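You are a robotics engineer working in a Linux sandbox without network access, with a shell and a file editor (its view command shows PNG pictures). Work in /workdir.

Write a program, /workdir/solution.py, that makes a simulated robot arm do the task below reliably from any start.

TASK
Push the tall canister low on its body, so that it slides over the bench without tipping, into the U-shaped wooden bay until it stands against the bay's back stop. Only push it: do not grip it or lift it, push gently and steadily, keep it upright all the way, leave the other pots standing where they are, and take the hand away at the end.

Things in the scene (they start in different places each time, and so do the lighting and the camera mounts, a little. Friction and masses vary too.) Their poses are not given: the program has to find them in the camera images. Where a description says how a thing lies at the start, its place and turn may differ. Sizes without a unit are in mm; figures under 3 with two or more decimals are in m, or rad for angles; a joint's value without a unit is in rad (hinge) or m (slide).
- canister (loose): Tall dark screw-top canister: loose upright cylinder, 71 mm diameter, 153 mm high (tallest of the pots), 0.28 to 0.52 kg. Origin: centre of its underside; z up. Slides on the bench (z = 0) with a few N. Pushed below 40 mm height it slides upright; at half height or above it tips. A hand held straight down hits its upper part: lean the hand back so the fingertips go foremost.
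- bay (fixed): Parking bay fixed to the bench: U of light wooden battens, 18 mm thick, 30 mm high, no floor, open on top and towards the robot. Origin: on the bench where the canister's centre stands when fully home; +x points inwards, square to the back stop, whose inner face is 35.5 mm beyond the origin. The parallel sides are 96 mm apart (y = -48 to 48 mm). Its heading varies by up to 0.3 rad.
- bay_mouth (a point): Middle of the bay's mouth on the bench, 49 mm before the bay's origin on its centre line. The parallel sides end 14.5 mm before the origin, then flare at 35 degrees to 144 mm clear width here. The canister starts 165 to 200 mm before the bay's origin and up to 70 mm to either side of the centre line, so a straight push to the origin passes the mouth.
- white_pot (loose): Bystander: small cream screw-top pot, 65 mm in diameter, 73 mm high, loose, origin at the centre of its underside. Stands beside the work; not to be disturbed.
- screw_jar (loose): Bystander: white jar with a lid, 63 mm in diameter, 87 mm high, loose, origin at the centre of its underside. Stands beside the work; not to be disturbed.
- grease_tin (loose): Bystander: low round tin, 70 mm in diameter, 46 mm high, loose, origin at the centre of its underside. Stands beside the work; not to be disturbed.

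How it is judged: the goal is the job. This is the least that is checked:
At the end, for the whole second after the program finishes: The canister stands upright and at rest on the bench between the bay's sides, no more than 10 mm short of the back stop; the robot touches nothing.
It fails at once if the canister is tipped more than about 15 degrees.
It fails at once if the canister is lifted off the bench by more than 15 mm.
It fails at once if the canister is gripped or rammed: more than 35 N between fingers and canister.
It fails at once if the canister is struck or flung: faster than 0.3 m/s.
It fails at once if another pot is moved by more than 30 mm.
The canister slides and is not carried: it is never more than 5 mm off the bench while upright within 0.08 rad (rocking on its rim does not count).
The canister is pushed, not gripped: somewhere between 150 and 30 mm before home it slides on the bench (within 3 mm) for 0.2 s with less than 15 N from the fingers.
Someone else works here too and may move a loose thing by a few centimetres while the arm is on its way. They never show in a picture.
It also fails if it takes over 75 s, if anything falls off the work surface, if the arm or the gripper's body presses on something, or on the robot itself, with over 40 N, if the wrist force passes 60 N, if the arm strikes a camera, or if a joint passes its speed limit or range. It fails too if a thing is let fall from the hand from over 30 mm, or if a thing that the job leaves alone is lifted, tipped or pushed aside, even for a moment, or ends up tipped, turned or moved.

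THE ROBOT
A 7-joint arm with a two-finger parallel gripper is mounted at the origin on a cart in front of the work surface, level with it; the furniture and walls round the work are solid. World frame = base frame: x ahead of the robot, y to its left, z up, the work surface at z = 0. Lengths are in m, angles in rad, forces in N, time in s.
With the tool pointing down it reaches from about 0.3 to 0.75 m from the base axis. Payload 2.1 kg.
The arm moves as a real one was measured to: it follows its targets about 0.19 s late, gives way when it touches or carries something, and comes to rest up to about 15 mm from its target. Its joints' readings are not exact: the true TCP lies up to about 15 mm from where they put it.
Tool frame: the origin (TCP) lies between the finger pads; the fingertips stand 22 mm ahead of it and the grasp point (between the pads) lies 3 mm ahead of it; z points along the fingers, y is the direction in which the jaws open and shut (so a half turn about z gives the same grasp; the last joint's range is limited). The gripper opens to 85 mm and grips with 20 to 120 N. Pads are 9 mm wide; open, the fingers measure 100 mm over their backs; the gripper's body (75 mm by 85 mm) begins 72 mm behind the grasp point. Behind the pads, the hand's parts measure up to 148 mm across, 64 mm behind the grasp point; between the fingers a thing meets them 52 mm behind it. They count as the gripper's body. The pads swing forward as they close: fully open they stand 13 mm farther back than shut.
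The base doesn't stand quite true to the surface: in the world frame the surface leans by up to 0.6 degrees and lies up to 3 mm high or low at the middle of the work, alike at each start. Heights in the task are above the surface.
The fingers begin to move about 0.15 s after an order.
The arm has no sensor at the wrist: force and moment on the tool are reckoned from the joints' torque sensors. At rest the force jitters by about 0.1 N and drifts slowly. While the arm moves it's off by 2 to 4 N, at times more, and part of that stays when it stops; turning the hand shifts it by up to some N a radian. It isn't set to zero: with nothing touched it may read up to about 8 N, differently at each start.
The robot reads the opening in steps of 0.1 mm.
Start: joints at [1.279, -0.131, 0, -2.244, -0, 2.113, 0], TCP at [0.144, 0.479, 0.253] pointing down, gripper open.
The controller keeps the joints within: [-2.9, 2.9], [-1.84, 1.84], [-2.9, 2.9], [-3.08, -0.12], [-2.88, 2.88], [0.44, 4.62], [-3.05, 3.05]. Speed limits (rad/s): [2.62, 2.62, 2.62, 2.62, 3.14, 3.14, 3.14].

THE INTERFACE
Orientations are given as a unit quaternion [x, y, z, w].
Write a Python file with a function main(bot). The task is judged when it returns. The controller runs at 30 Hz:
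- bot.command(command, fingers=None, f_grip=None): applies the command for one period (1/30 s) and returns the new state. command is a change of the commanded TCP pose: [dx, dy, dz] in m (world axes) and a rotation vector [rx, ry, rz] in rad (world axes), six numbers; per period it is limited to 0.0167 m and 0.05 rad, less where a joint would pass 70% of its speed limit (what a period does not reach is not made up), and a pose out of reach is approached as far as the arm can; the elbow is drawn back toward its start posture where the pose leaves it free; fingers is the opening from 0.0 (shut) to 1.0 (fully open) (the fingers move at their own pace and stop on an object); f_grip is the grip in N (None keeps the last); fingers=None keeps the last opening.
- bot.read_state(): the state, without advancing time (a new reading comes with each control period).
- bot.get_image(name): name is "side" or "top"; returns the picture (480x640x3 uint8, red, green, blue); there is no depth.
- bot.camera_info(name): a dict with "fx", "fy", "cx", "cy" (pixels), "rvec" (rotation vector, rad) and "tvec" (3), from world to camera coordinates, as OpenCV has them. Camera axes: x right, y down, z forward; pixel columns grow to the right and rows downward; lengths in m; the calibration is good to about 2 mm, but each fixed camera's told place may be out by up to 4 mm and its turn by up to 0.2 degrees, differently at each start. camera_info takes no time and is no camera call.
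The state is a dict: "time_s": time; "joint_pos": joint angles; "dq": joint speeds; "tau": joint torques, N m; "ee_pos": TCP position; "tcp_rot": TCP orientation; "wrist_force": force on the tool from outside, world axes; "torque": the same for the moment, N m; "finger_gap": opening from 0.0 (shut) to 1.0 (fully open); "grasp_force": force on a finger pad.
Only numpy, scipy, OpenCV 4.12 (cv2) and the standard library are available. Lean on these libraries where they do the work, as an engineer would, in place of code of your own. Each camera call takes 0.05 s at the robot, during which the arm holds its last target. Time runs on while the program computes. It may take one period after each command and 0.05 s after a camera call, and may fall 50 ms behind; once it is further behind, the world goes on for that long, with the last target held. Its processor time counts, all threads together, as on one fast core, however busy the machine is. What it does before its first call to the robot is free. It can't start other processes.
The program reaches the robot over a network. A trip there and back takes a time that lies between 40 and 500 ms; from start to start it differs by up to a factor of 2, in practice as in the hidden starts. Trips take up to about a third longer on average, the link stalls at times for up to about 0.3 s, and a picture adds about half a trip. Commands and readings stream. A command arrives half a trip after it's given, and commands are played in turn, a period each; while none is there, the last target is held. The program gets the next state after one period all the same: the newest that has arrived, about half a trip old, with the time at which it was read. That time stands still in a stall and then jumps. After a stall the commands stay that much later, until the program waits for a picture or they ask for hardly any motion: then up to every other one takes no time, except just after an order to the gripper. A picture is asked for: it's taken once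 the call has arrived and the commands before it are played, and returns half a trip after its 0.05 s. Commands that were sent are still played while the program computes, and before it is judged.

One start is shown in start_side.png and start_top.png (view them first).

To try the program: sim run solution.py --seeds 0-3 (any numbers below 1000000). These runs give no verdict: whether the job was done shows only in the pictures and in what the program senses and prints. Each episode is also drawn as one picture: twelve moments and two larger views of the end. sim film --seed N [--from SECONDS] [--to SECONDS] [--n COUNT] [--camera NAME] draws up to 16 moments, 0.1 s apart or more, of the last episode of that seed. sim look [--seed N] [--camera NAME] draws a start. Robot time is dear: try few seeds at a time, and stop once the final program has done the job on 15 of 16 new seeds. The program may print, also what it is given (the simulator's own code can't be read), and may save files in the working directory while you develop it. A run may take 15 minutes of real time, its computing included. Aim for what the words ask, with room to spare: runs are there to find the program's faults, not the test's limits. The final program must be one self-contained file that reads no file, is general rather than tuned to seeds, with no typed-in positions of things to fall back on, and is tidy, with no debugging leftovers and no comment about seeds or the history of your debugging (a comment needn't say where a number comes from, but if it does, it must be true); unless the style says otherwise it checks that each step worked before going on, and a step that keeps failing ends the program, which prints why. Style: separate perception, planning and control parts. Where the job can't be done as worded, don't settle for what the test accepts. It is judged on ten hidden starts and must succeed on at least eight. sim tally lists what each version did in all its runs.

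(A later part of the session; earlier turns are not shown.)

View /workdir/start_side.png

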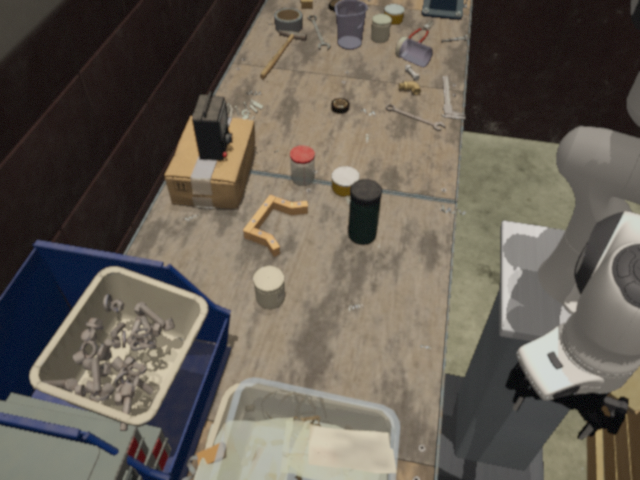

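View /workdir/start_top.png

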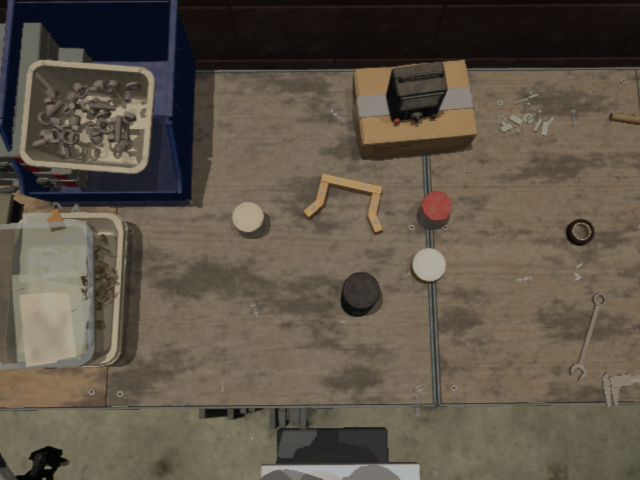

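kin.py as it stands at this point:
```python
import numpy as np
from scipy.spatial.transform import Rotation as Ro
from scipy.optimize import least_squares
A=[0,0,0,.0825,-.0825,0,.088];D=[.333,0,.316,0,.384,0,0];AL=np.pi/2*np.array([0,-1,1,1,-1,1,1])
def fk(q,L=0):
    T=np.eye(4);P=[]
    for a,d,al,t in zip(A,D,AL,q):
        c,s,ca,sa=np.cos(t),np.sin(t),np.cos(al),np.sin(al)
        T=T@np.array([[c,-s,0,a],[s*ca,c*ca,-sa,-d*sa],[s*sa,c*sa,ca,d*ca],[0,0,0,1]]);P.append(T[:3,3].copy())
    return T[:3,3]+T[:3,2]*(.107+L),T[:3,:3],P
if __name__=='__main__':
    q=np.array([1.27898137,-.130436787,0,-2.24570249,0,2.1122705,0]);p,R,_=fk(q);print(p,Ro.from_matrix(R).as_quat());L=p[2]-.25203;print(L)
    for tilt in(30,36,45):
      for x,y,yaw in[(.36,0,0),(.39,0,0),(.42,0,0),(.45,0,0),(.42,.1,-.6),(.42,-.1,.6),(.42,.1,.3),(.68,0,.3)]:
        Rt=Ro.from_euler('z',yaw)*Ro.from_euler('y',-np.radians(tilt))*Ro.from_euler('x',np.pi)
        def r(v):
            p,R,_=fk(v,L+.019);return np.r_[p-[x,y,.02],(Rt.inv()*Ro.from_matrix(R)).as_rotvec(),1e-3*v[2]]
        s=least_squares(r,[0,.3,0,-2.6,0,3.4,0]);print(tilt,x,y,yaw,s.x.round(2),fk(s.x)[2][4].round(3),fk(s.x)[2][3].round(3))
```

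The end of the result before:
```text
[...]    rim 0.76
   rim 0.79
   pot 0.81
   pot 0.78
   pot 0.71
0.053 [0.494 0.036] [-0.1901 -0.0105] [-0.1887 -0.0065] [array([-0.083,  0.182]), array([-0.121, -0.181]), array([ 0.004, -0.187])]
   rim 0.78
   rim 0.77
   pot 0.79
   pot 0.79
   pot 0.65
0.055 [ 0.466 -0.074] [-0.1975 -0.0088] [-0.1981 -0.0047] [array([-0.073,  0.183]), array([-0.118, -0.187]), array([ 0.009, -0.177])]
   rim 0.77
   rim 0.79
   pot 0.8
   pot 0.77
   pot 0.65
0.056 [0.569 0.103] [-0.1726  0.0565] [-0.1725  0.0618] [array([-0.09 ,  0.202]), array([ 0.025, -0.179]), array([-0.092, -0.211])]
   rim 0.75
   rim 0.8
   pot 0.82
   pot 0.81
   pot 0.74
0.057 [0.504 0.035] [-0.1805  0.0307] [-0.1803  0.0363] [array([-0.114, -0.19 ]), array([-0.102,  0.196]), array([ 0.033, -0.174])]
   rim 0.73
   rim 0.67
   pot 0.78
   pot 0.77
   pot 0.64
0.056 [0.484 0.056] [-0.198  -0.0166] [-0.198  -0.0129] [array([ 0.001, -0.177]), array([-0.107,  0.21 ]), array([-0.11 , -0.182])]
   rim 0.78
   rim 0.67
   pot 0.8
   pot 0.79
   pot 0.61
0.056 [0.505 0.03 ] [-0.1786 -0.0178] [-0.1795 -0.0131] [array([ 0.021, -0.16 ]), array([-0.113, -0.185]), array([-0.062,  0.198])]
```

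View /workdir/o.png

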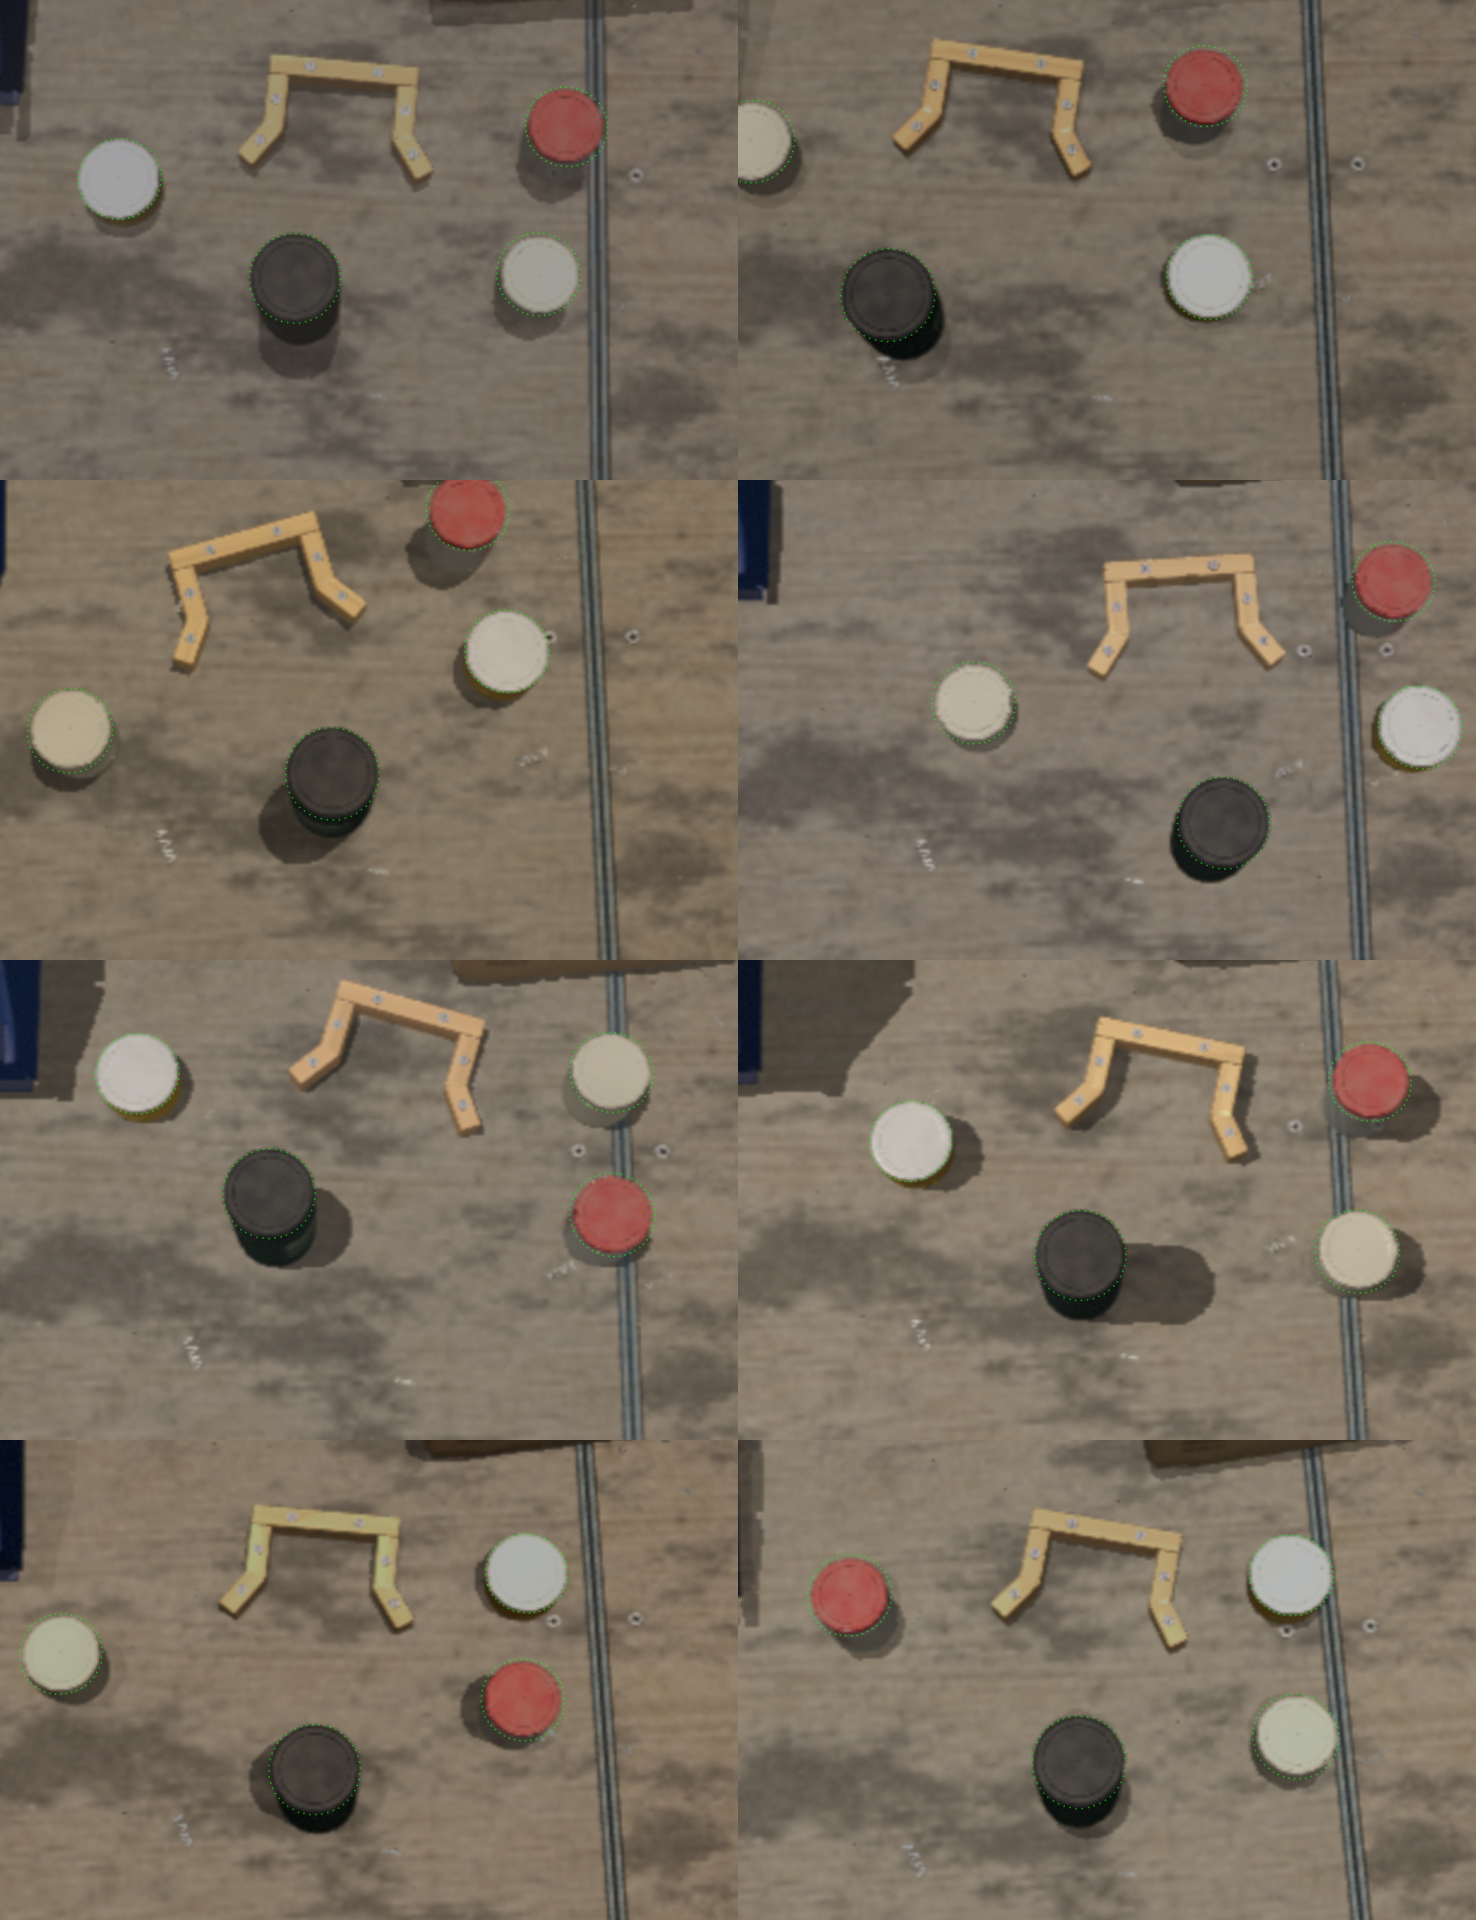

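```bash
cd /workdir; cat > exp1_main.py <<'E'
import json,pickle
def hand(h,tilt): return Rotation.from_euler('xyz',[np.pi,-tilt,h])
def main(bot):
    log=[];info={n:bot.camera_info(n) for n in('top','side')}
    tag='%d'%int(abs(info['top']['tvec'][0])*1e7)
    s=bot.read_state();T={'p':s['ee_pos'].copy(),'R':Rotation.from_quat(s['tcp_rot']),'s':s,'ph':''}
    def step(p,R):
        s=bot.command(np.r_[p-T['p'],(R*T['R'].inv()).as_rotvec()],fingers=.52);T.update(p=p,R=R,s=s);log.append((T['ph'],p,R.as_quat(),s));return s
    def mv(ph,tip,R,dur,stop=None):
        T['ph']=ph;p=np.array(tip)-R.apply([0,0,.019]);p0=T['p'];sl=Slerp([0,1],Rotation.concatenate([T['R'],R]))
        for u in np.linspace(0,1,int(dur*30)+1)[1:]:
            if not stop:u=.5-.5*np.cos(np.pi*u)
            s=step(p0+(p-p0)*u,sl(u))
            if stop and stop(s):break
        for _ in range(25):s=step(T['p'],T['R'])
        print(ph,round(s['time_s'],1),'err',((s['ee_pos']-T['p'])*1e3).round(1),(Rotation.from_quat(s['tcp_rot'])*T['R'].inv()).as_rotvec().round(3),s['joint_pos'].round(2),s['wrist_force'].round(1),round(s['finger_gap'],3))
    def look(k):
        for n in('side','top'):
            im=bot.get_image(n);cv2.imwrite(f'exp/{tag}_{k}_{n}.png',im[...,::-1])
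        log.append(('look'+k,T['p'],T['R'].as_quat(),bot.read_state()))
        return View(im,info['top'])
    v=look('0');b=find_bay(v);c=find_canister(v,b.to_world([-.18,0]),.2)
    h=bearing(b.origin-c);R=hand(h,.65);print(b,c,h)
    mv('transit',np.r_[c-.07*unit(h),.2],R,3.5)
    c=find_canister(look('1'),c,.1);h=bearing(b.origin-c);R=hand(h,.65);print(c)
    mv('down',np.r_[c-.07*unit(h),.045],R,2.5)
    c=find_canister(look('2'),c,.1);print(c)
    f0=T['s']['wrist_force'].copy()
    mv('touch',np.r_[c-.07*unit(h),-.025],R,5,lambda s:s['wrist_force'][2]-f0[2]>8)
    look('3')
    z=T['s']['ee_pos'][2]-.019*np.cos(.65);print('z',z)
    mv('up',np.r_[c-.07*unit(h),z+.02],R,1)
    mv('p1',np.r_[c,z+.02],R,3);c=find_canister(look('4'),c,.1);print(b.to_local(c),c-T['s']['ee_pos'][:2])
    mv('p2',np.r_[b.origin-.1*unit(h),z+.02],R,3);c=find_canister(look('5'),c,.15);print(b.to_local(c),c-T['s']['ee_pos'][:2])
    f0=T['s']['wrist_force'].copy()
    mv('p3',np.r_[b.origin+.0*unit(h),z+.02],R,6,lambda s:-(s['wrist_force']-f0)[:2]@unit(h)>9);c=find_canister(look('6'),c,.15);print(b.to_local(c),c-T['s']['ee_pos'][:2])
    mv('back',np.r_[b.origin-.1*unit(h),z+.03],R,2);c=find_canister(look('7'),c,.15);print(b.to_local(c))
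    pickle.dump((info,log),open(f'exp/{tag}.pkl','wb'))
E
mkdir -p exp; cat head.py perc.py exp1_main.py > exp1.py; sim run exp1.py --seeds 0-1; ls exp pics
```

```text
seed 0: ran (41.66 s, 0.05 s of it while the program computed)
  peaks (forces smoothed over 0.04 s; joint_speed as a share of its limit): {'wrist_N': 16.44, 'joint_speed': 0.25}
  printed:
       rim 0.77
    Bay(origin=array([ 0.71759325, -0.00115978]), heading=np.float64(-0.29458095875355517)) [0.56890137 0.10294336] -0.610810891130694
    transit 5.3 err [-6.5  0.1 -4. ] [0.005 0.018 0.005] [ 0.39 -0.15  0.07 -2.5  -0.93  2.45  1.78] [ 4.9 -9.   1. ] 0.521
       rim 0.77
    [0.56890137 0.10294336]
    down 9.7 err [-5.5 -3.9  0.6] [-0.017  0.011 -0.007] [ 0.42  0.23  0.01 -2.45 -1.38  2.57  2.29] [ 5.8 -9.4  1.6] 0.521
       rim 0.77
    [0.56890137 0.10294336]
    touch 15.2 err [-5.6 -3.4 15.4] [-0.015 -0.007 -0.008] [ 0.52  0.33 -0.09 -2.41 -1.5   2.6   2.44] [ -2.5 -10.6  13.2] 0.519
    z 0.009564226334010675
    up 18.2 err [ 2.2  0.4 -5. ] [-0.011 -0.011 -0.004] [ 0.52  0.3  -0.09 -2.41 -1.46  2.6   2.39] [ 6.1 -7.9  0.8] 0.521
    p1 22.0 err [-6.6  2.3  2.3] [-0.009 -0.008 -0.013] [ 0.45  0.34 -0.15 -2.32 -1.46  2.67  2.28] [ 5.1 -6.5  1.3] 0.521
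       rim 0.73
    [-0.15033723  0.04398936] [ 0.03362705 -0.0272174 ]
    p2 26.9 err [-6.7  1.6  2.6] [-0.015 -0.009 -0.007] [ 0.35  0.45 -0.19 -2.16 -1.44  2.75  2.15] [ 3.3 -9.3  2. ] 0.521
       rim 0.65
    [-0.07809766  0.0154548 ] [ 0.0277421  -0.02812226]
    p3 35.0 err [-19.3  11.    3.3] [ 0.002  0.013 -0.011] [ 0.32  0.58 -0.28 -1.98 -1.19  2.86  1.84] [-5.8 -3.8  9.2] 0.521
       rim 0.68
    [-0.00037482 -0.0103078 ] [ 0.02533523 -0.02730475]
    back 39.1 err [ 3.1  1.6 -7.9] [0.005 0.01  0.008] [ 0.53  0.49 -0.4  -2.15 -1.29  2.86  2.03] [ 6.3 -7.7  0.9] 0.521
       rim 0.68
    [-0.0004916  -0.01036878]
seed 1: ran (39.61 s, 0.05 s of it while the program computed)
  peaks (forces smoothed over 0.04 s; joint_speed as a share of its limit): {'wrist_N': 17.41, 'joint_speed': 0.46}
  printed:
       rim 0.75
    Bay(origin=array([0.67429099, 0.09696352]), heading=np.float64(0.26946244084294824)) [0.49386853 0.03623065] 0.32470093165277525
    transit 5.1 err [-5.2  5.7 -3.7] [ 0.003  0.027 -0.006] [ 0.49 -0.75 -0.86 -3.03 -0.89  2.94  0.17] [-6.2 -3.1 -2.4] 0.521
       rim 0.76
    [0.49389822 0.03614699]
    down 9.4 err [-5.4  2.2 -2.3] [-0.005  0.024  0.006] [ 0.36  0.32 -0.67 -2.97 -0.74  3.95  0.16] [-6.4 -3.7 -3.1] 0.521
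       rim 0.75
    [0.49386853 0.03623065]
    touch 14.6 err [-5.1  2.1 11.7] [ 0.014 -0.006 -0.002] [ 0.22  0.53 -0.47 -2.93 -0.61  4.15  0.09] [-14.1  -4.    9.9] 0.521
    z 0.007716688262886736
    up 17.3 err [ 2.1  2.5 -5.1] [ 0.001 -0.001 -0.005] [ 0.17  0.42 -0.43 -2.94 -0.6   4.04  0.06] [-6.9 -3.  -3.4] 0.521
    p1 21.1 err [-3.5  2.4 -4.9] [ 0.014  0.004 -0.   ] [-0.09  0.4  -0.08 -2.8  -0.5   3.86  0.02] [-7.4 -6.3 -2.8] 0.521
       rim 0.77
    [-0.16953254 -0.00406607] [0.03250928 0.01294174]
    p2 25.9 err [-7.5  1.9 -0.6] [0.005 0.005 0.   ] [-0.24  0.46  0.2  -2.58 -0.33  3.65 -0.07] [-7.1 -3.1 -3.9] 0.521
       rim 0.72
    [-0.08798723  0.0060476 ] [0.02675099 0.0161182 ]
    p3 33.6 err [-16.5  -5.6   0.3] [-0.     0.008 -0.002] [-0.21  0.57  0.26 -2.31 -0.21  3.48 -0.13] [-19.3  -7.3   5.3] 0.521
       rim 0.72
    [-0.00098276  0.00713011] [0.02455949 0.01591451]
    back 37.3 err [ 1.4  0.6 -9.1] [-0.005  0.021 -0.004] [-0.3   0.46  0.29 -2.56 -0.25  3.6  -0.15] [-5.9 -4.5 -3.1] 0.521
       rim 0.73
    [-0.00096035  0.00698728]
seed 0 drawn, picture: /workdir/pics/film_10_0.png
seed 1 drawn, picture: /workdir/pics/film_10_1.png
2 run
exp:
411309.pkl
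411309_0_side.png
411309_0_top.png
411309_1_side.png
411309_1_top.png
411309_2_side.png
411309_2_top.png
411309_3_side.png
411309_3_top.png
411309_4_side.png
411309_4_top.png
411309_5_side.png
411309_5_top.png
411309_6_side.png
411309_6_top.png
411309_7_side.png
411309_7_top.png
520485.pkl
520485_0_side.png
520485_0_top.png
520485_1_side.png
520485_1_top.png
520485_2_side.png
520485_2_top.png
520485_3_side.png
520485_3_top.png
520485_4_side.png
520485_4_top.png
520485_5_side.png
520485_5_top.png
520485_6_side.png
520485_6_top.png
520485_7_side.png
520485_7_top.png

pics:
film_10_0.png
film_10_1.png
```

View /workdir/pics/film_10_1.png

```bash
cd /workdir; cat > mont2.py <<'E'
import cv2,numpy as np
rows=[]
for t in('520485','411309'):
  for cam,(x0,y0,x1,y1) in dict(top=(200,150,440,390),side=(240,110,480,350)).items():
    rows.append(np.hstack([cv2.resize(cv2.convertScaleAbs(cv2.imread(f'exp/{t}_{k}_{cam}.png')[y0:y1,x0:x1],alpha=1.4),(480,480),interpolation=cv2.INTER_CUBIC) for k in(2,3,4,6)]))
cv2.imwrite('o.png',np.vstack(rows))
E
python3 mont2.py; python3 -c "import matplotlib; print(1)"
```

View /workdir/o.png

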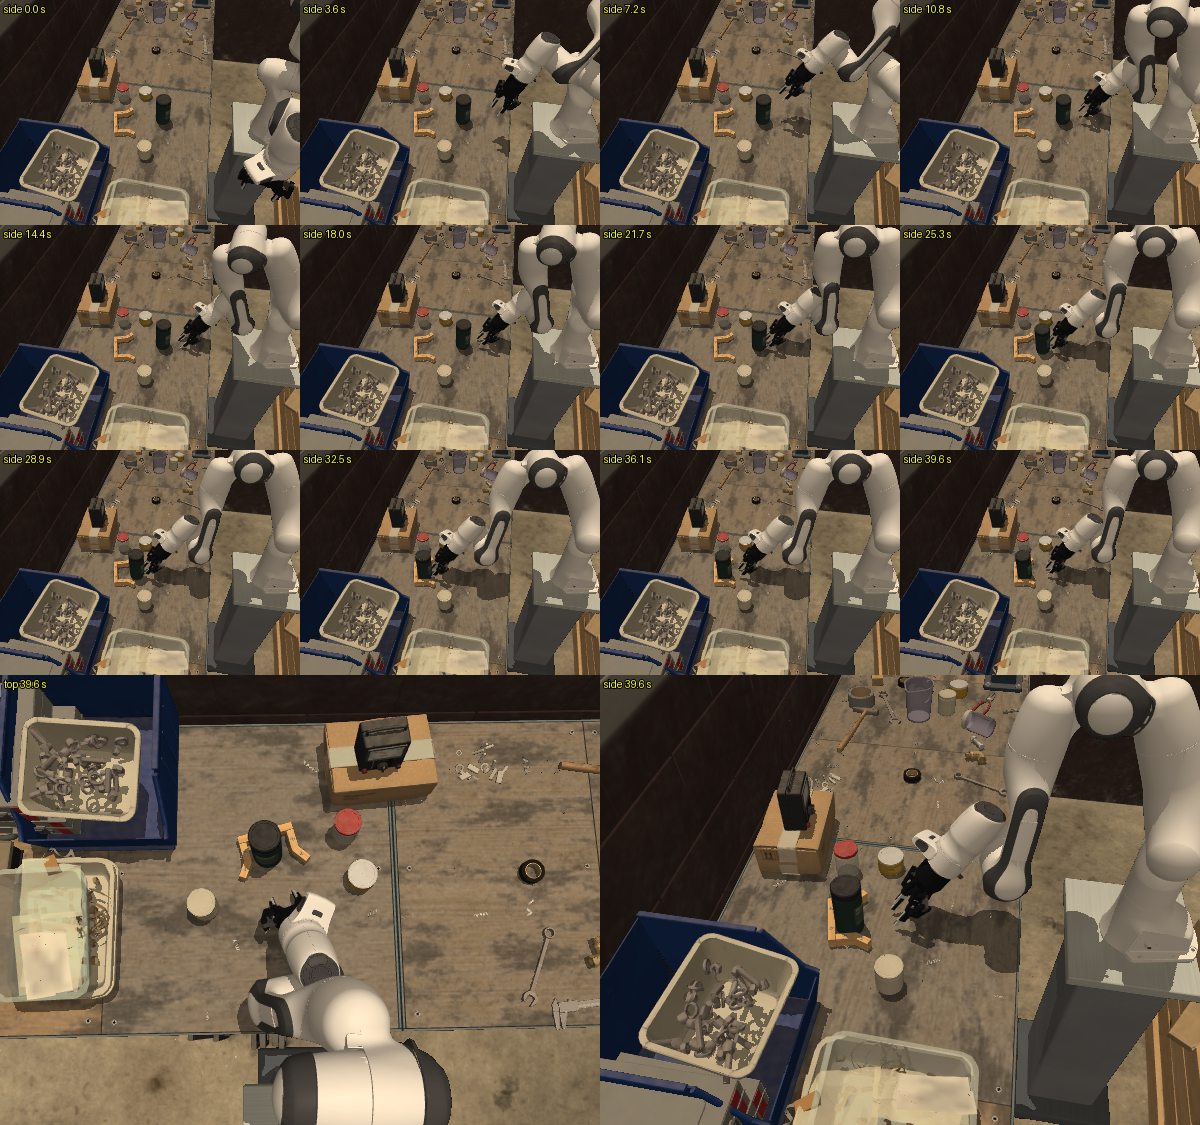

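```text
Traceback (most recent call last):
  File "<string>", line 1, in <module>
    import matplotlib; print(1)
    ^^^^^^^^^^^^^^^^^
ModuleNotFoundError: No module named 'matplotlib'
```

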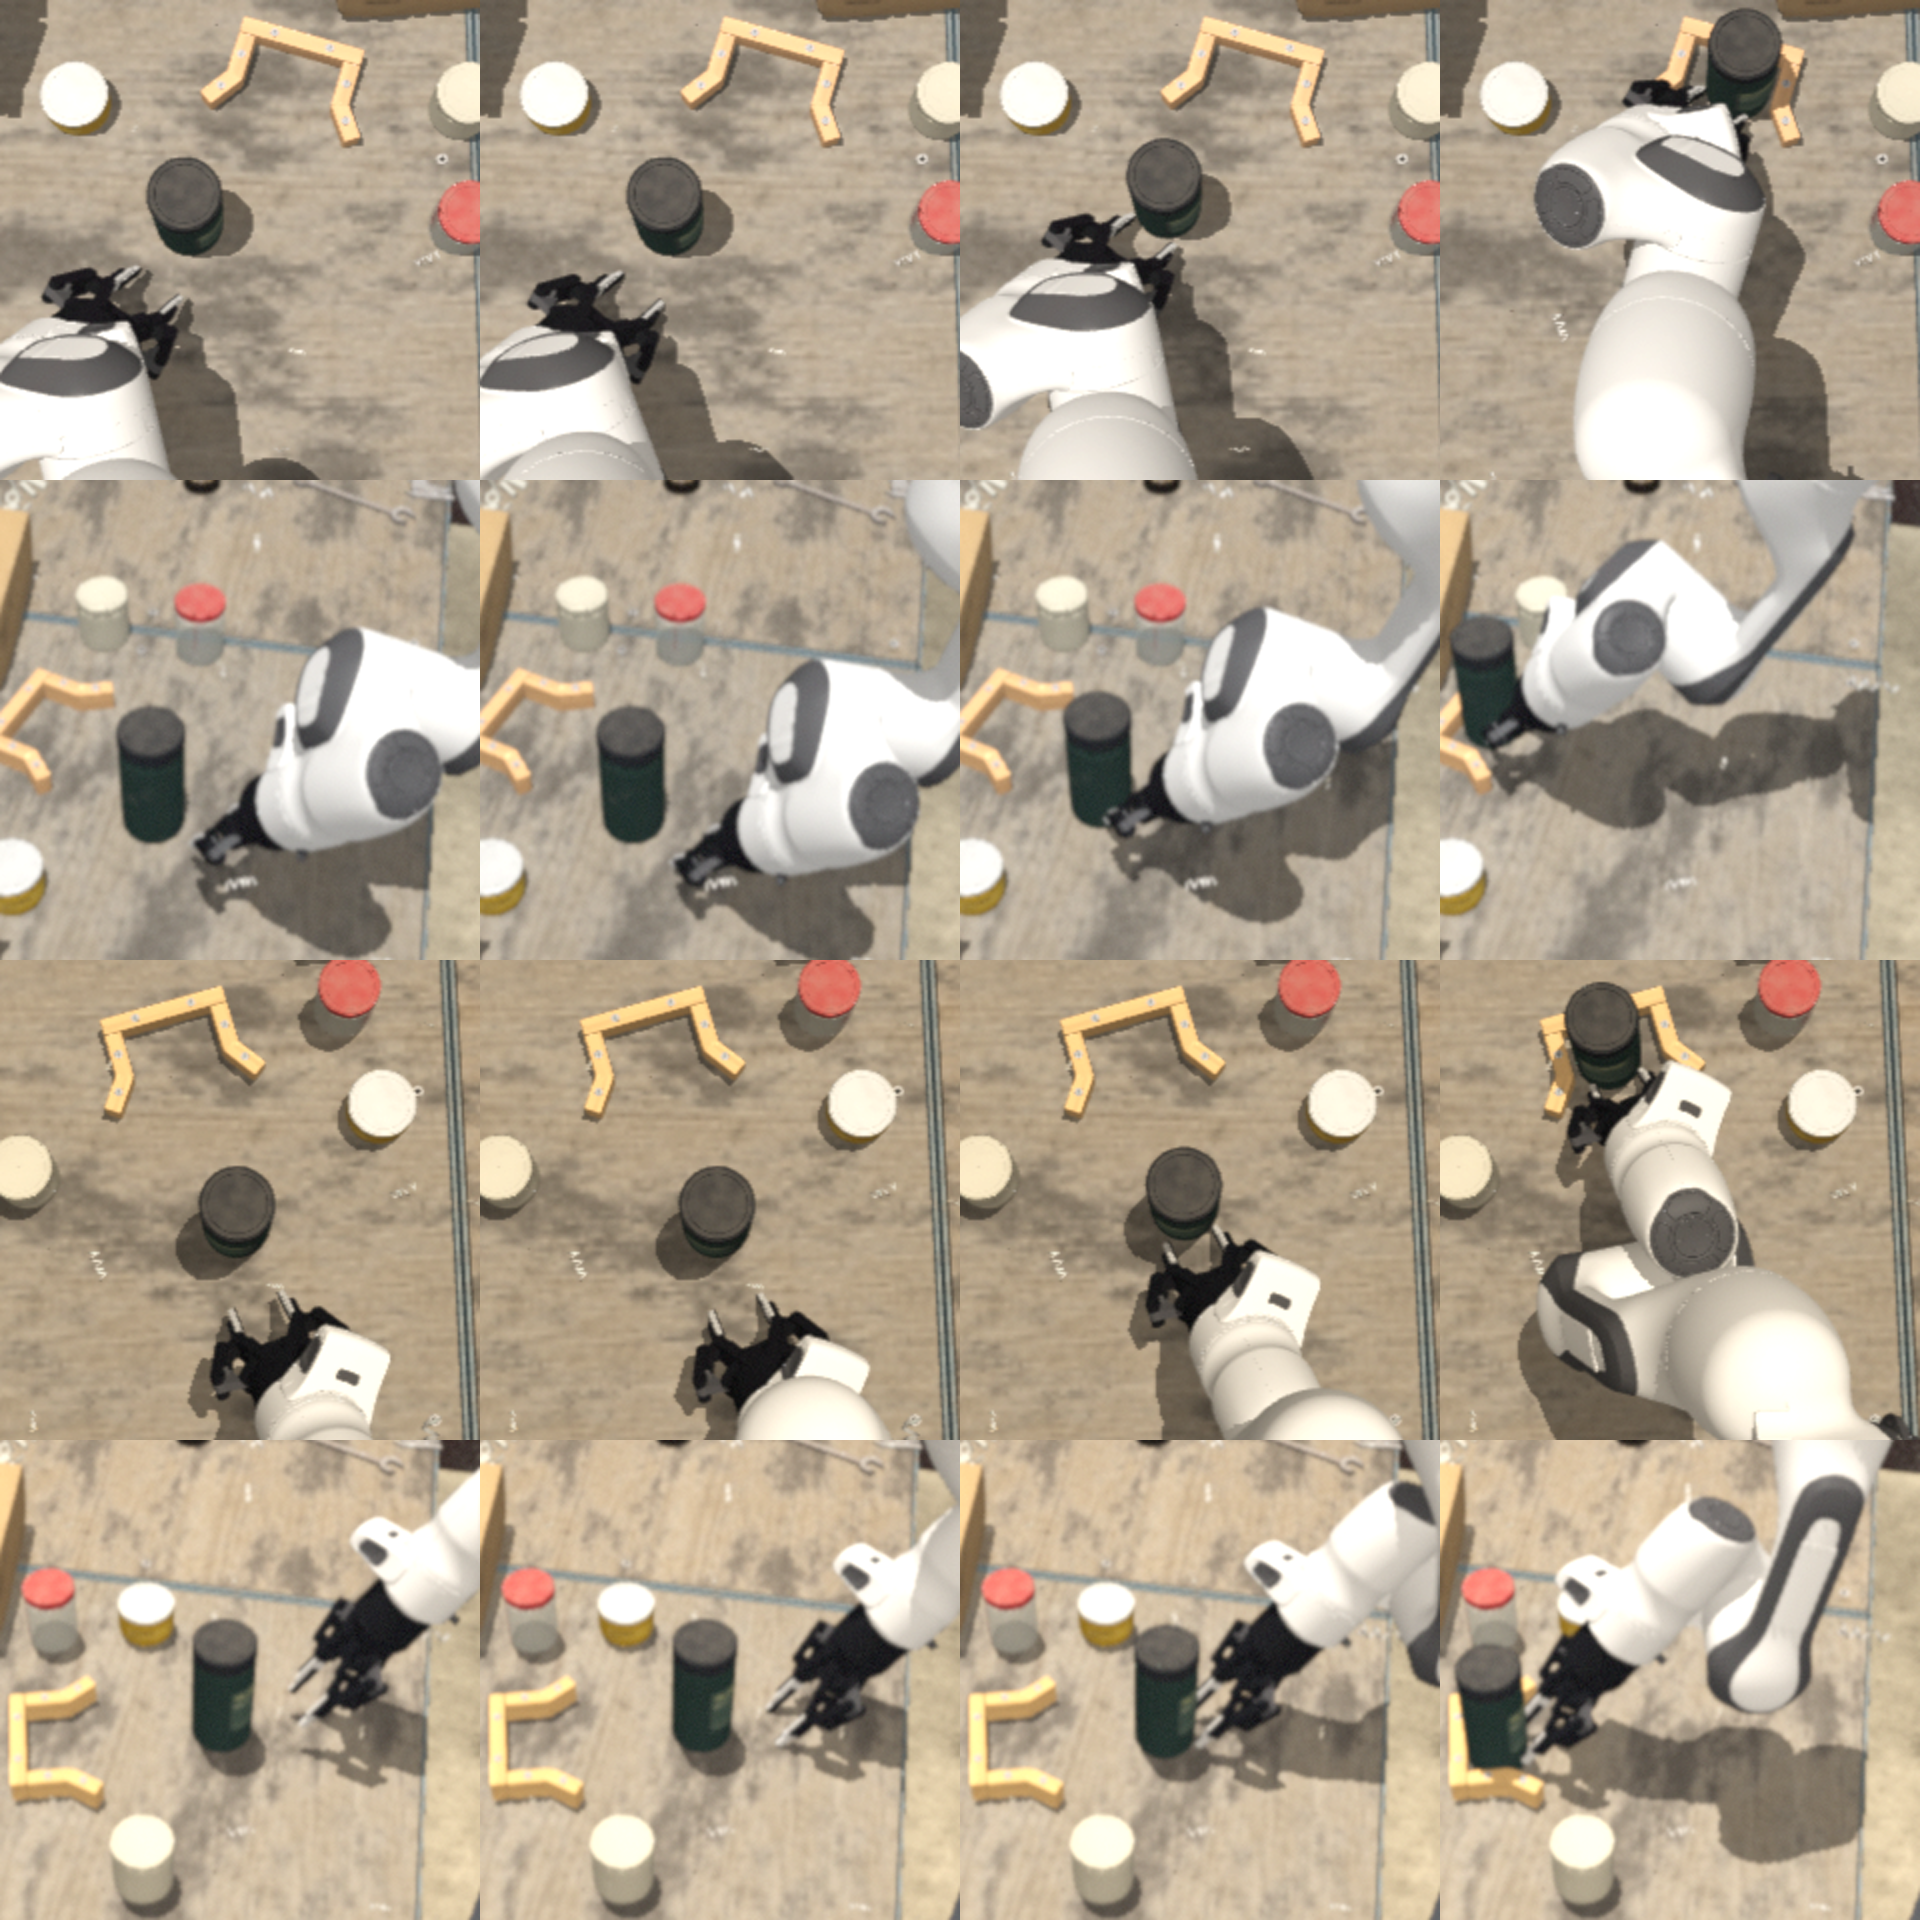

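```bash
cd /workdir; cat > plot.py <<'E'
import cv2,numpy as np
def panel(t,Y,title,w=1800,h=260,marks=()):
    im=np.full((h,w,3),255,np.uint8);Y=np.array(Y);lo,hi=Y.min(),Y.max();X=lambda t_:int(50+(w-60)*(t_-t[0])/(t[-1]-t[0]));f=lambda y:int(h-10-(h-25)*(y-lo)/(hi-lo))
    st=10**np.floor(np.log10((hi-lo)/2));st*=1 if (hi-lo)/st<10 else 2
    for y in np.arange(np.ceil(lo/st)*st,hi,st):cv2.line(im,(50,f(y)),(w,f(y)),(220,)*3);cv2.putText(im,'%g'%round(y,4),(0,f(y)),0,.4,(0,0,0))
    for a,s in marks:cv2.line(im,(X(a),0),(X(a),h),(200,)*3);cv2.putText(im,f'{s} {a:.0f}',(X(a),h-2),0,.4,(0,0,0))
    for y,c in zip(Y.T,[(0,0,255),(0,160,0),(255,0,0),(0,0,0),(200,0,200),(0,180,180),(180,180,0)]):cv2.polylines(im,[np.array([[X(a),f(b)] for a,b in zip(t,y)],np.int32)],False,c)
    cv2.putText(im,title,(60,12),0,.5,(0,0,0));return im
if __name__=='__main__':
  import pickle;o=[]
  for tag in('520485','411309'):
    info,L=pickle.load(open(f'exp/{tag}.pkl','rb'));t=np.array([l[3]['time_s'] for l in L]);m=[(t[i],L[i][0]) for i in range(1,len(L)) if L[i][0]!=L[i-1][0] and L[i][0][:4]!='look']
    o+=[panel(t,[l[3]['wrist_force'] for l in L],'F',marks=m),panel(t,np.clip([1e3*(l[3]['ee_pos']-l[1]) for l in L],-25,25),'err',marks=m),panel(t,np.clip([1e3*l[3]['ee_pos'][2:] for l in L],0,65),'z',marks=m)]
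  cv2.imwrite('o.png',np.vstack(o))
E
python3 plot.py
cat > ctl.py <<'E'
from kin import *
import pickle
Q0=np.array([1.279,-.131,0,-2.244,0,2.113,0]);LO=np.array([-2.9,-1.84,-2.9,-3.08,-2.88,.44,-3.05]);HI=np.array([2.9,1.84,2.9,-.12,2.88,4.62,3.05]);VM=np.array([2.62]*4+[3.14]*3)
def fkj(q):
    T=np.eye(4);P=[];Z=[]
    for a,d,al,t in zip(A,D,AL,q):
        c,s,ca,sa=np.cos(t),np.sin(t),np.cos(al),np.sin(al)
        T=T@np.array([[c,-s,0,a],[s*ca,c*ca,-sa,-d*sa],[s*sa,c*sa,ca,d*ca],[0,0,0,1]]);P.append(T[:3,3]);Z.append(T[:3,2])
    P=np.array(P);Z=np.array(Z);p=P[-1]+Z[-1]*.2764
    return p,T[:3,:3],np.vstack([np.cross(Z,p-P).T,Z.T]),P
def step(q,cmd,k=.02):
    p,R,J,_=fkj(q);pt=p+cmd[:3];Rt=Ro.from_rotvec(cmd[3:]).as_matrix()@R;qn=q.copy()
    qn+=k*(np.eye(7)-np.linalg.pinv(J)@J)@(Q0-q)
    for i in range(4):
        p,R,J,_=fkj(qn);e=np.r_[pt-p,Ro.from_matrix(Rt@R.T).as_rotvec()]
        qn=np.clip(qn+J.T@np.linalg.solve(J@J.T+1e-4*np.eye(6),e),LO,HI)
    d=qn-q;return q+d/max(1,np.max(abs(d)*30/VM/.7))
if __name__=='__main__':
  for tag in('520485','411309'):
    info,L=pickle.load(open(f'exp/{tag}.pkl','rb'))
    for k in(0,.003,.01,.03,.1):
        q=Q0.copy();E=[]
        for a,b in zip(L,L[1:]):
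            if b[0][:4]=='look':E.append(abs(q-b[3]['joint_pos']).max());continue
            q=step(q,np.r_[b[1]-a[1],(Ro.from_quat(b[2])*Ro.from_quat(a[2]).inv()).as_rotvec()],k)
        print(tag,k,np.round(E,2))
E
python3 ctl.py
```

View /workdir/o.png

```text
520485 0 [0.08 0.02 0.06 0.08 0.07 0.19 0.27]
520485 0.003 [0.11 0.16 0.2  0.3  0.38 0.47 0.76]
520485 0.01 [0.18 0.35 0.44 0.6  0.99 1.47 1.73]
520485 0.03 [0.29 0.54 0.76 2.01 1.95 1.57 1.78]
520485 0.1 [0.36 0.65 2.16 2.03 1.94 1.57 1.78]
411309 0 [0.39 1.44 1.9  2.29 2.68 2.98 2.72]
411309 0.003 [0.44 1.41 1.8  2.18 2.59 2.93 2.64]
411309 0.01 [0.53 1.37 1.76 2.18 2.59 2.94 2.64]
411309 0.03 [0.65 1.34 1.75 2.18 2.58 2.94 2.63]
411309 0.1 [0.72 1.32 1.74 2.18 2.58 2.95 2.63]
```

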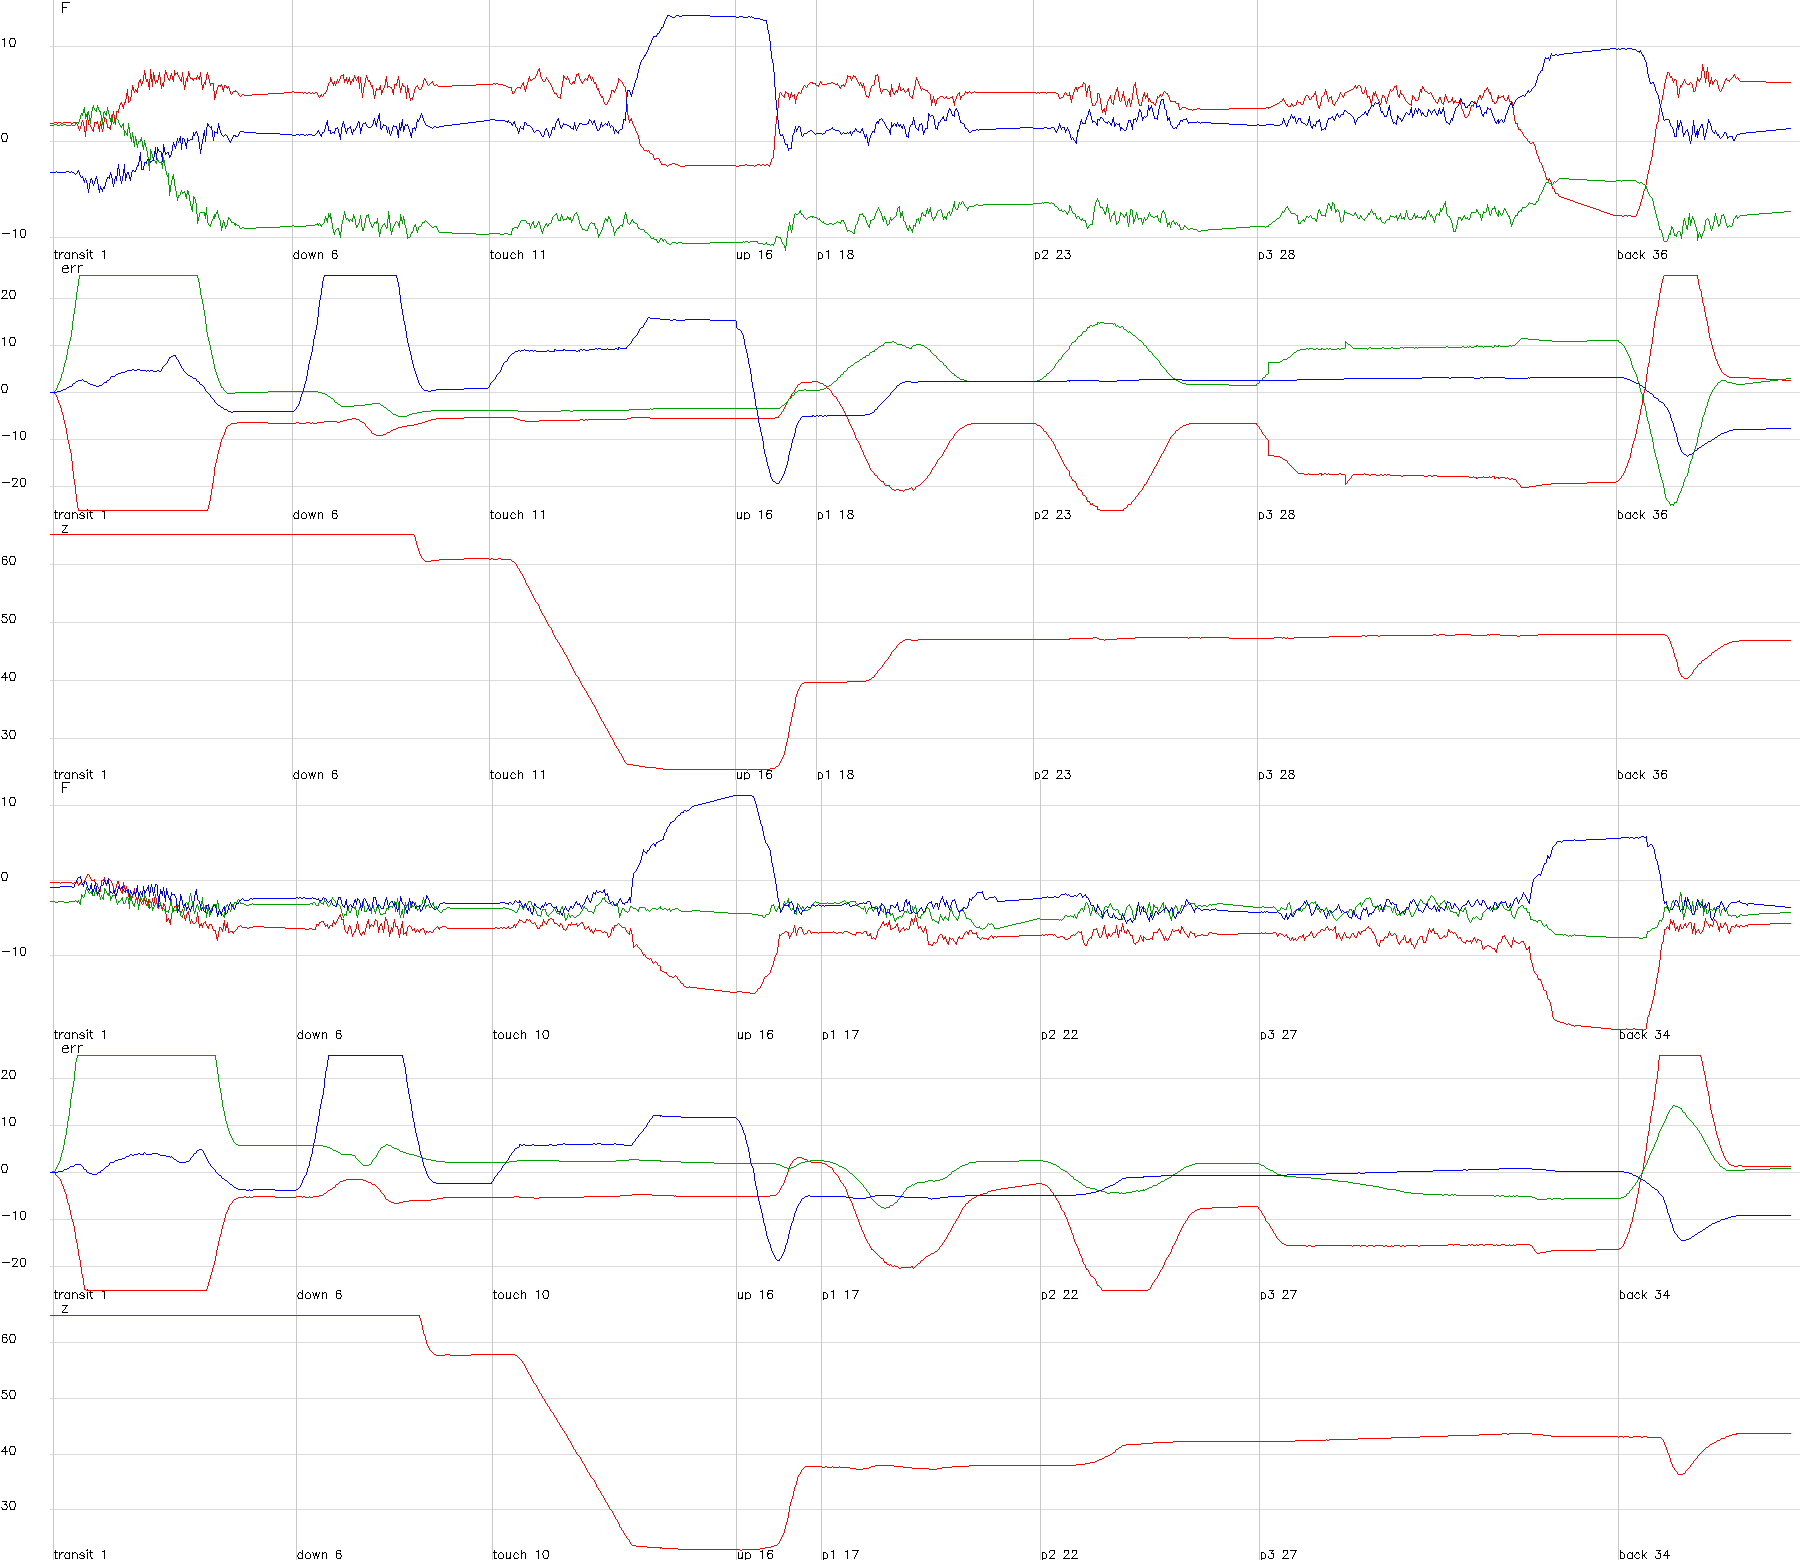

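```bash
cd /workdir; sed -i 's/def step(q,cmd,k=.02):/def step(q,cmd,k=.02,W=np.array([0,0,1,0,0,0,0])):/; s/@(Q0-q)/@(W*(Q0-q))/' ctl.py
cat > fit.py <<'E'
from ctl import *
for W in([0,0,1,0,0,0,0],[0,1,1,1,1,1,0],[0,0,1,0,1,0,0],[0,1,1,1,0,0,0]):
 for k in(.01,.03,.1):
  for tag in('520485','411309'):
    info,L=pickle.load(open(f'exp/{tag}.pkl','rb'))
    q=Q0.copy();E=[]
    for a,b in zip(L,L[1:]):
        if b[0][:4]=='look':E.append((q-b[3]['joint_pos'])[2]);continue
        q=step(q,np.r_[b[1]-a[1],(Ro.from_quat(b[2])*Ro.from_quat(a[2]).inv()).as_rotvec()],k,np.array(W))
    print(W,k,tag,np.round(E,2))
info,L=pickle.load(open(f'exp/411309.pkl','rb'))
for l in L[:330:12]:print(l[0],l[3]['joint_pos'].round(2))
E
python3 fit.py
```

```text
[0, 0, 1, 0, 0, 0, 0] 0.01 520485 [-0.07 -0.01  0.07  0.11  0.13  0.28  0.39]
[0, 0, 1, 0, 0, 0, 0] 0.01 411309 [ 0.26 -1.22 -1.52 -1.73 -1.92 -1.66 -1.71]
[0, 0, 1, 0, 0, 0, 0] 0.03 520485 [-0.07 -0.    0.08  0.13  0.17  0.31  0.4 ]
[0, 0, 1, 0, 0, 0, 0] 0.03 411309 [ 0.35 -1.07 -1.39 -1.58 -1.69 -1.26 -1.13]
[0, 0, 1, 0, 0, 0, 0] 0.1 520485 [-0.08  0.01  0.09  0.15  0.19  0.31  0.39]
[0, 0, 1, 0, 0, 0, 0] 0.1 411309 [ 0.55 -0.98 -1.33 -1.55 -1.62 -0.82 -0.62]
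[0, 1, 1, 1, 1, 1, 0] 0.01 520485 [-0.02  0.    0.01  0.   -0.01  0.03  0.07]
[0, 1, 1, 1, 1, 1, 0] 0.01 411309 [ 0.32 -1.2  -1.62 -1.94 -2.31 -2.61 -2.34]
[0, 1, 1, 1, 1, 1, 0] 0.03 520485 [ 0.03 -0.04 -0.03 -0.01 -0.02 -0.09 -0.03]
[0, 1, 1, 1, 1, 1, 0] 0.03 411309 [ 0.43 -1.12 -1.58 -1.93 -2.29 -2.59 -2.34]
[0, 1, 1, 1, 1, 1, 0] 0.1 520485 [ 0.04 -0.1  -0.04  0.   -0.03 -0.33 -0.54]
[0, 1, 1, 1, 1, 1, 0] 0.1 411309 [ 0.52 -1.09 -1.57 -1.92 -2.28 -2.59 -2.34]
[0, 0, 1, 0, 1, 0, 0] 0.01 520485 [ 0.   -0.   -0.06 -0.13 -0.21 -0.28 -0.5 ]
[0, 0, 1, 0, 1, 0, 0] 0.01 411309 [ 0.33 -1.19 -1.54 -1.8  -2.08 -1.75 -1.75]
[0, 0, 1, 0, 1, 0, 0] 0.03 520485 [ 0.07 -0.07 -0.2  -0.24 -0.45 -0.44 -0.54]
[0, 0, 1, 0, 1, 0, 0] 0.03 411309 [ 0.43 -1.08 -1.44 -1.73 -1.79 -1.13 -1.04]
[0, 0, 1, 0, 1, 0, 0] 0.1 520485 [ 0.09 -0.2  -0.31 -0.29 -0.72 -0.44 -0.54]
[0, 0, 1, 0, 1, 0, 0] 0.1 411309 [ 0.49 -1.03 -1.38 -1.64 -1.53 -0.73 -0.6 ]
[0, 1, 1, 1, 0, 0, 0] 0.01 520485 [-0.08 -0.01  0.07  0.11  0.14  0.28  0.39]
[0, 1, 1, 1, 0, 0, 0] 0.01 411309 [ 0.26 -1.23 -1.57 -1.82 -2.11 -2.16 -2.07]
[0, 1, 1, 1, 0, 0, 0] 0.03 520485 [-0.08 -0.    0.09  0.13  0.17  0.3   0.39]
[0, 1, 1, 1, 0, 0, 0] 0.03 411309 [ 0.35 -1.1  -1.49 -1.79 -2.06 -2.09 -2.08]
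[0, 1, 1, 1, 0, 0, 0] 0.1 520485 [-0.08  0.01  0.09  0.15  0.19  0.29  0.39]
[0, 1, 1, 1, 0, 0, 0] 0.1 411309 [ 0.6  -1.02 -1.48 -1.78 -2.05 -2.07 -2.1 ]
look0 [ 1.28 -0.13 -0.   -2.25  0.    2.11  0.  ]
transit [ 1.28 -0.13 -0.   -2.25 -0.    2.11  0.  ]
transit [ 1.27 -0.14 -0.   -2.27 -0.    2.12  0.  ]
transit [ 1.22 -0.24 -0.02 -2.4  -0.03  2.19  0.03]
transit [ 1.13 -0.42 -0.05 -2.6  -0.1   2.29  0.08]
transit [ 0.98 -0.62 -0.1  -2.8  -0.18  2.39  0.1 ]
transit [ 0.76 -0.81 -0.2  -2.98 -0.3   2.52  0.09]
transit [ 0.66 -0.9  -0.52 -3.05 -0.68  2.61  0.17]
transit [ 0.56 -0.89 -0.73 -3.06 -0.84  2.75  0.18]
transit [ 0.5  -0.8  -0.82 -3.05 -0.89  2.89  0.17]
transit [ 0.49 -0.75 -0.86 -3.03 -0.89  2.94  0.17]
down [ 0.49 -0.75 -0.86 -3.03 -0.89  2.94  0.17]
down [ 0.49 -0.75 -0.86 -3.03 -0.89  2.94  0.17]
down [ 0.49 -0.71 -0.87 -3.03 -0.91  2.99  0.17]
down [ 0.47 -0.56 -0.88 -3.03 -0.94  3.15  0.18]
down [ 0.4  -0.29 -0.82 -3.04 -0.93  3.43  0.18]
down [ 0.37 -0.03 -0.74 -3.03 -0.83  3.68  0.16]
down [ 0.37  0.19 -0.7  -3.   -0.77  3.86  0.16]
down [ 0.37  0.3  -0.67 -2.98 -0.74  3.95  0.16]
down [ 0.36  0.32 -0.67 -2.97 -0.74  3.95  0.16]
touch [ 0.36  0.32 -0.67 -2.97 -0.74  3.95  0.16]
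touch [ 0.36  0.33 -0.66 -2.97 -0.73  3.96  0.16]
touch [ 0.36  0.36 -0.65 -2.96 -0.72  3.99  0.16]
touch [ 0.36  0.39 -0.64 -2.95 -0.71  4.01  0.16]
touch [ 0.35  0.43 -0.63 -2.95 -0.7   4.04  0.16]
touch [ 0.35  0.46 -0.61 -2.94 -0.68  4.06  0.16]
touch [ 0.34  0.49 -0.6  -2.93 -0.67  4.08  0.16]
touch [ 0.33  0.51 -0.57 -2.92 -0.66  4.1   0.16]
```

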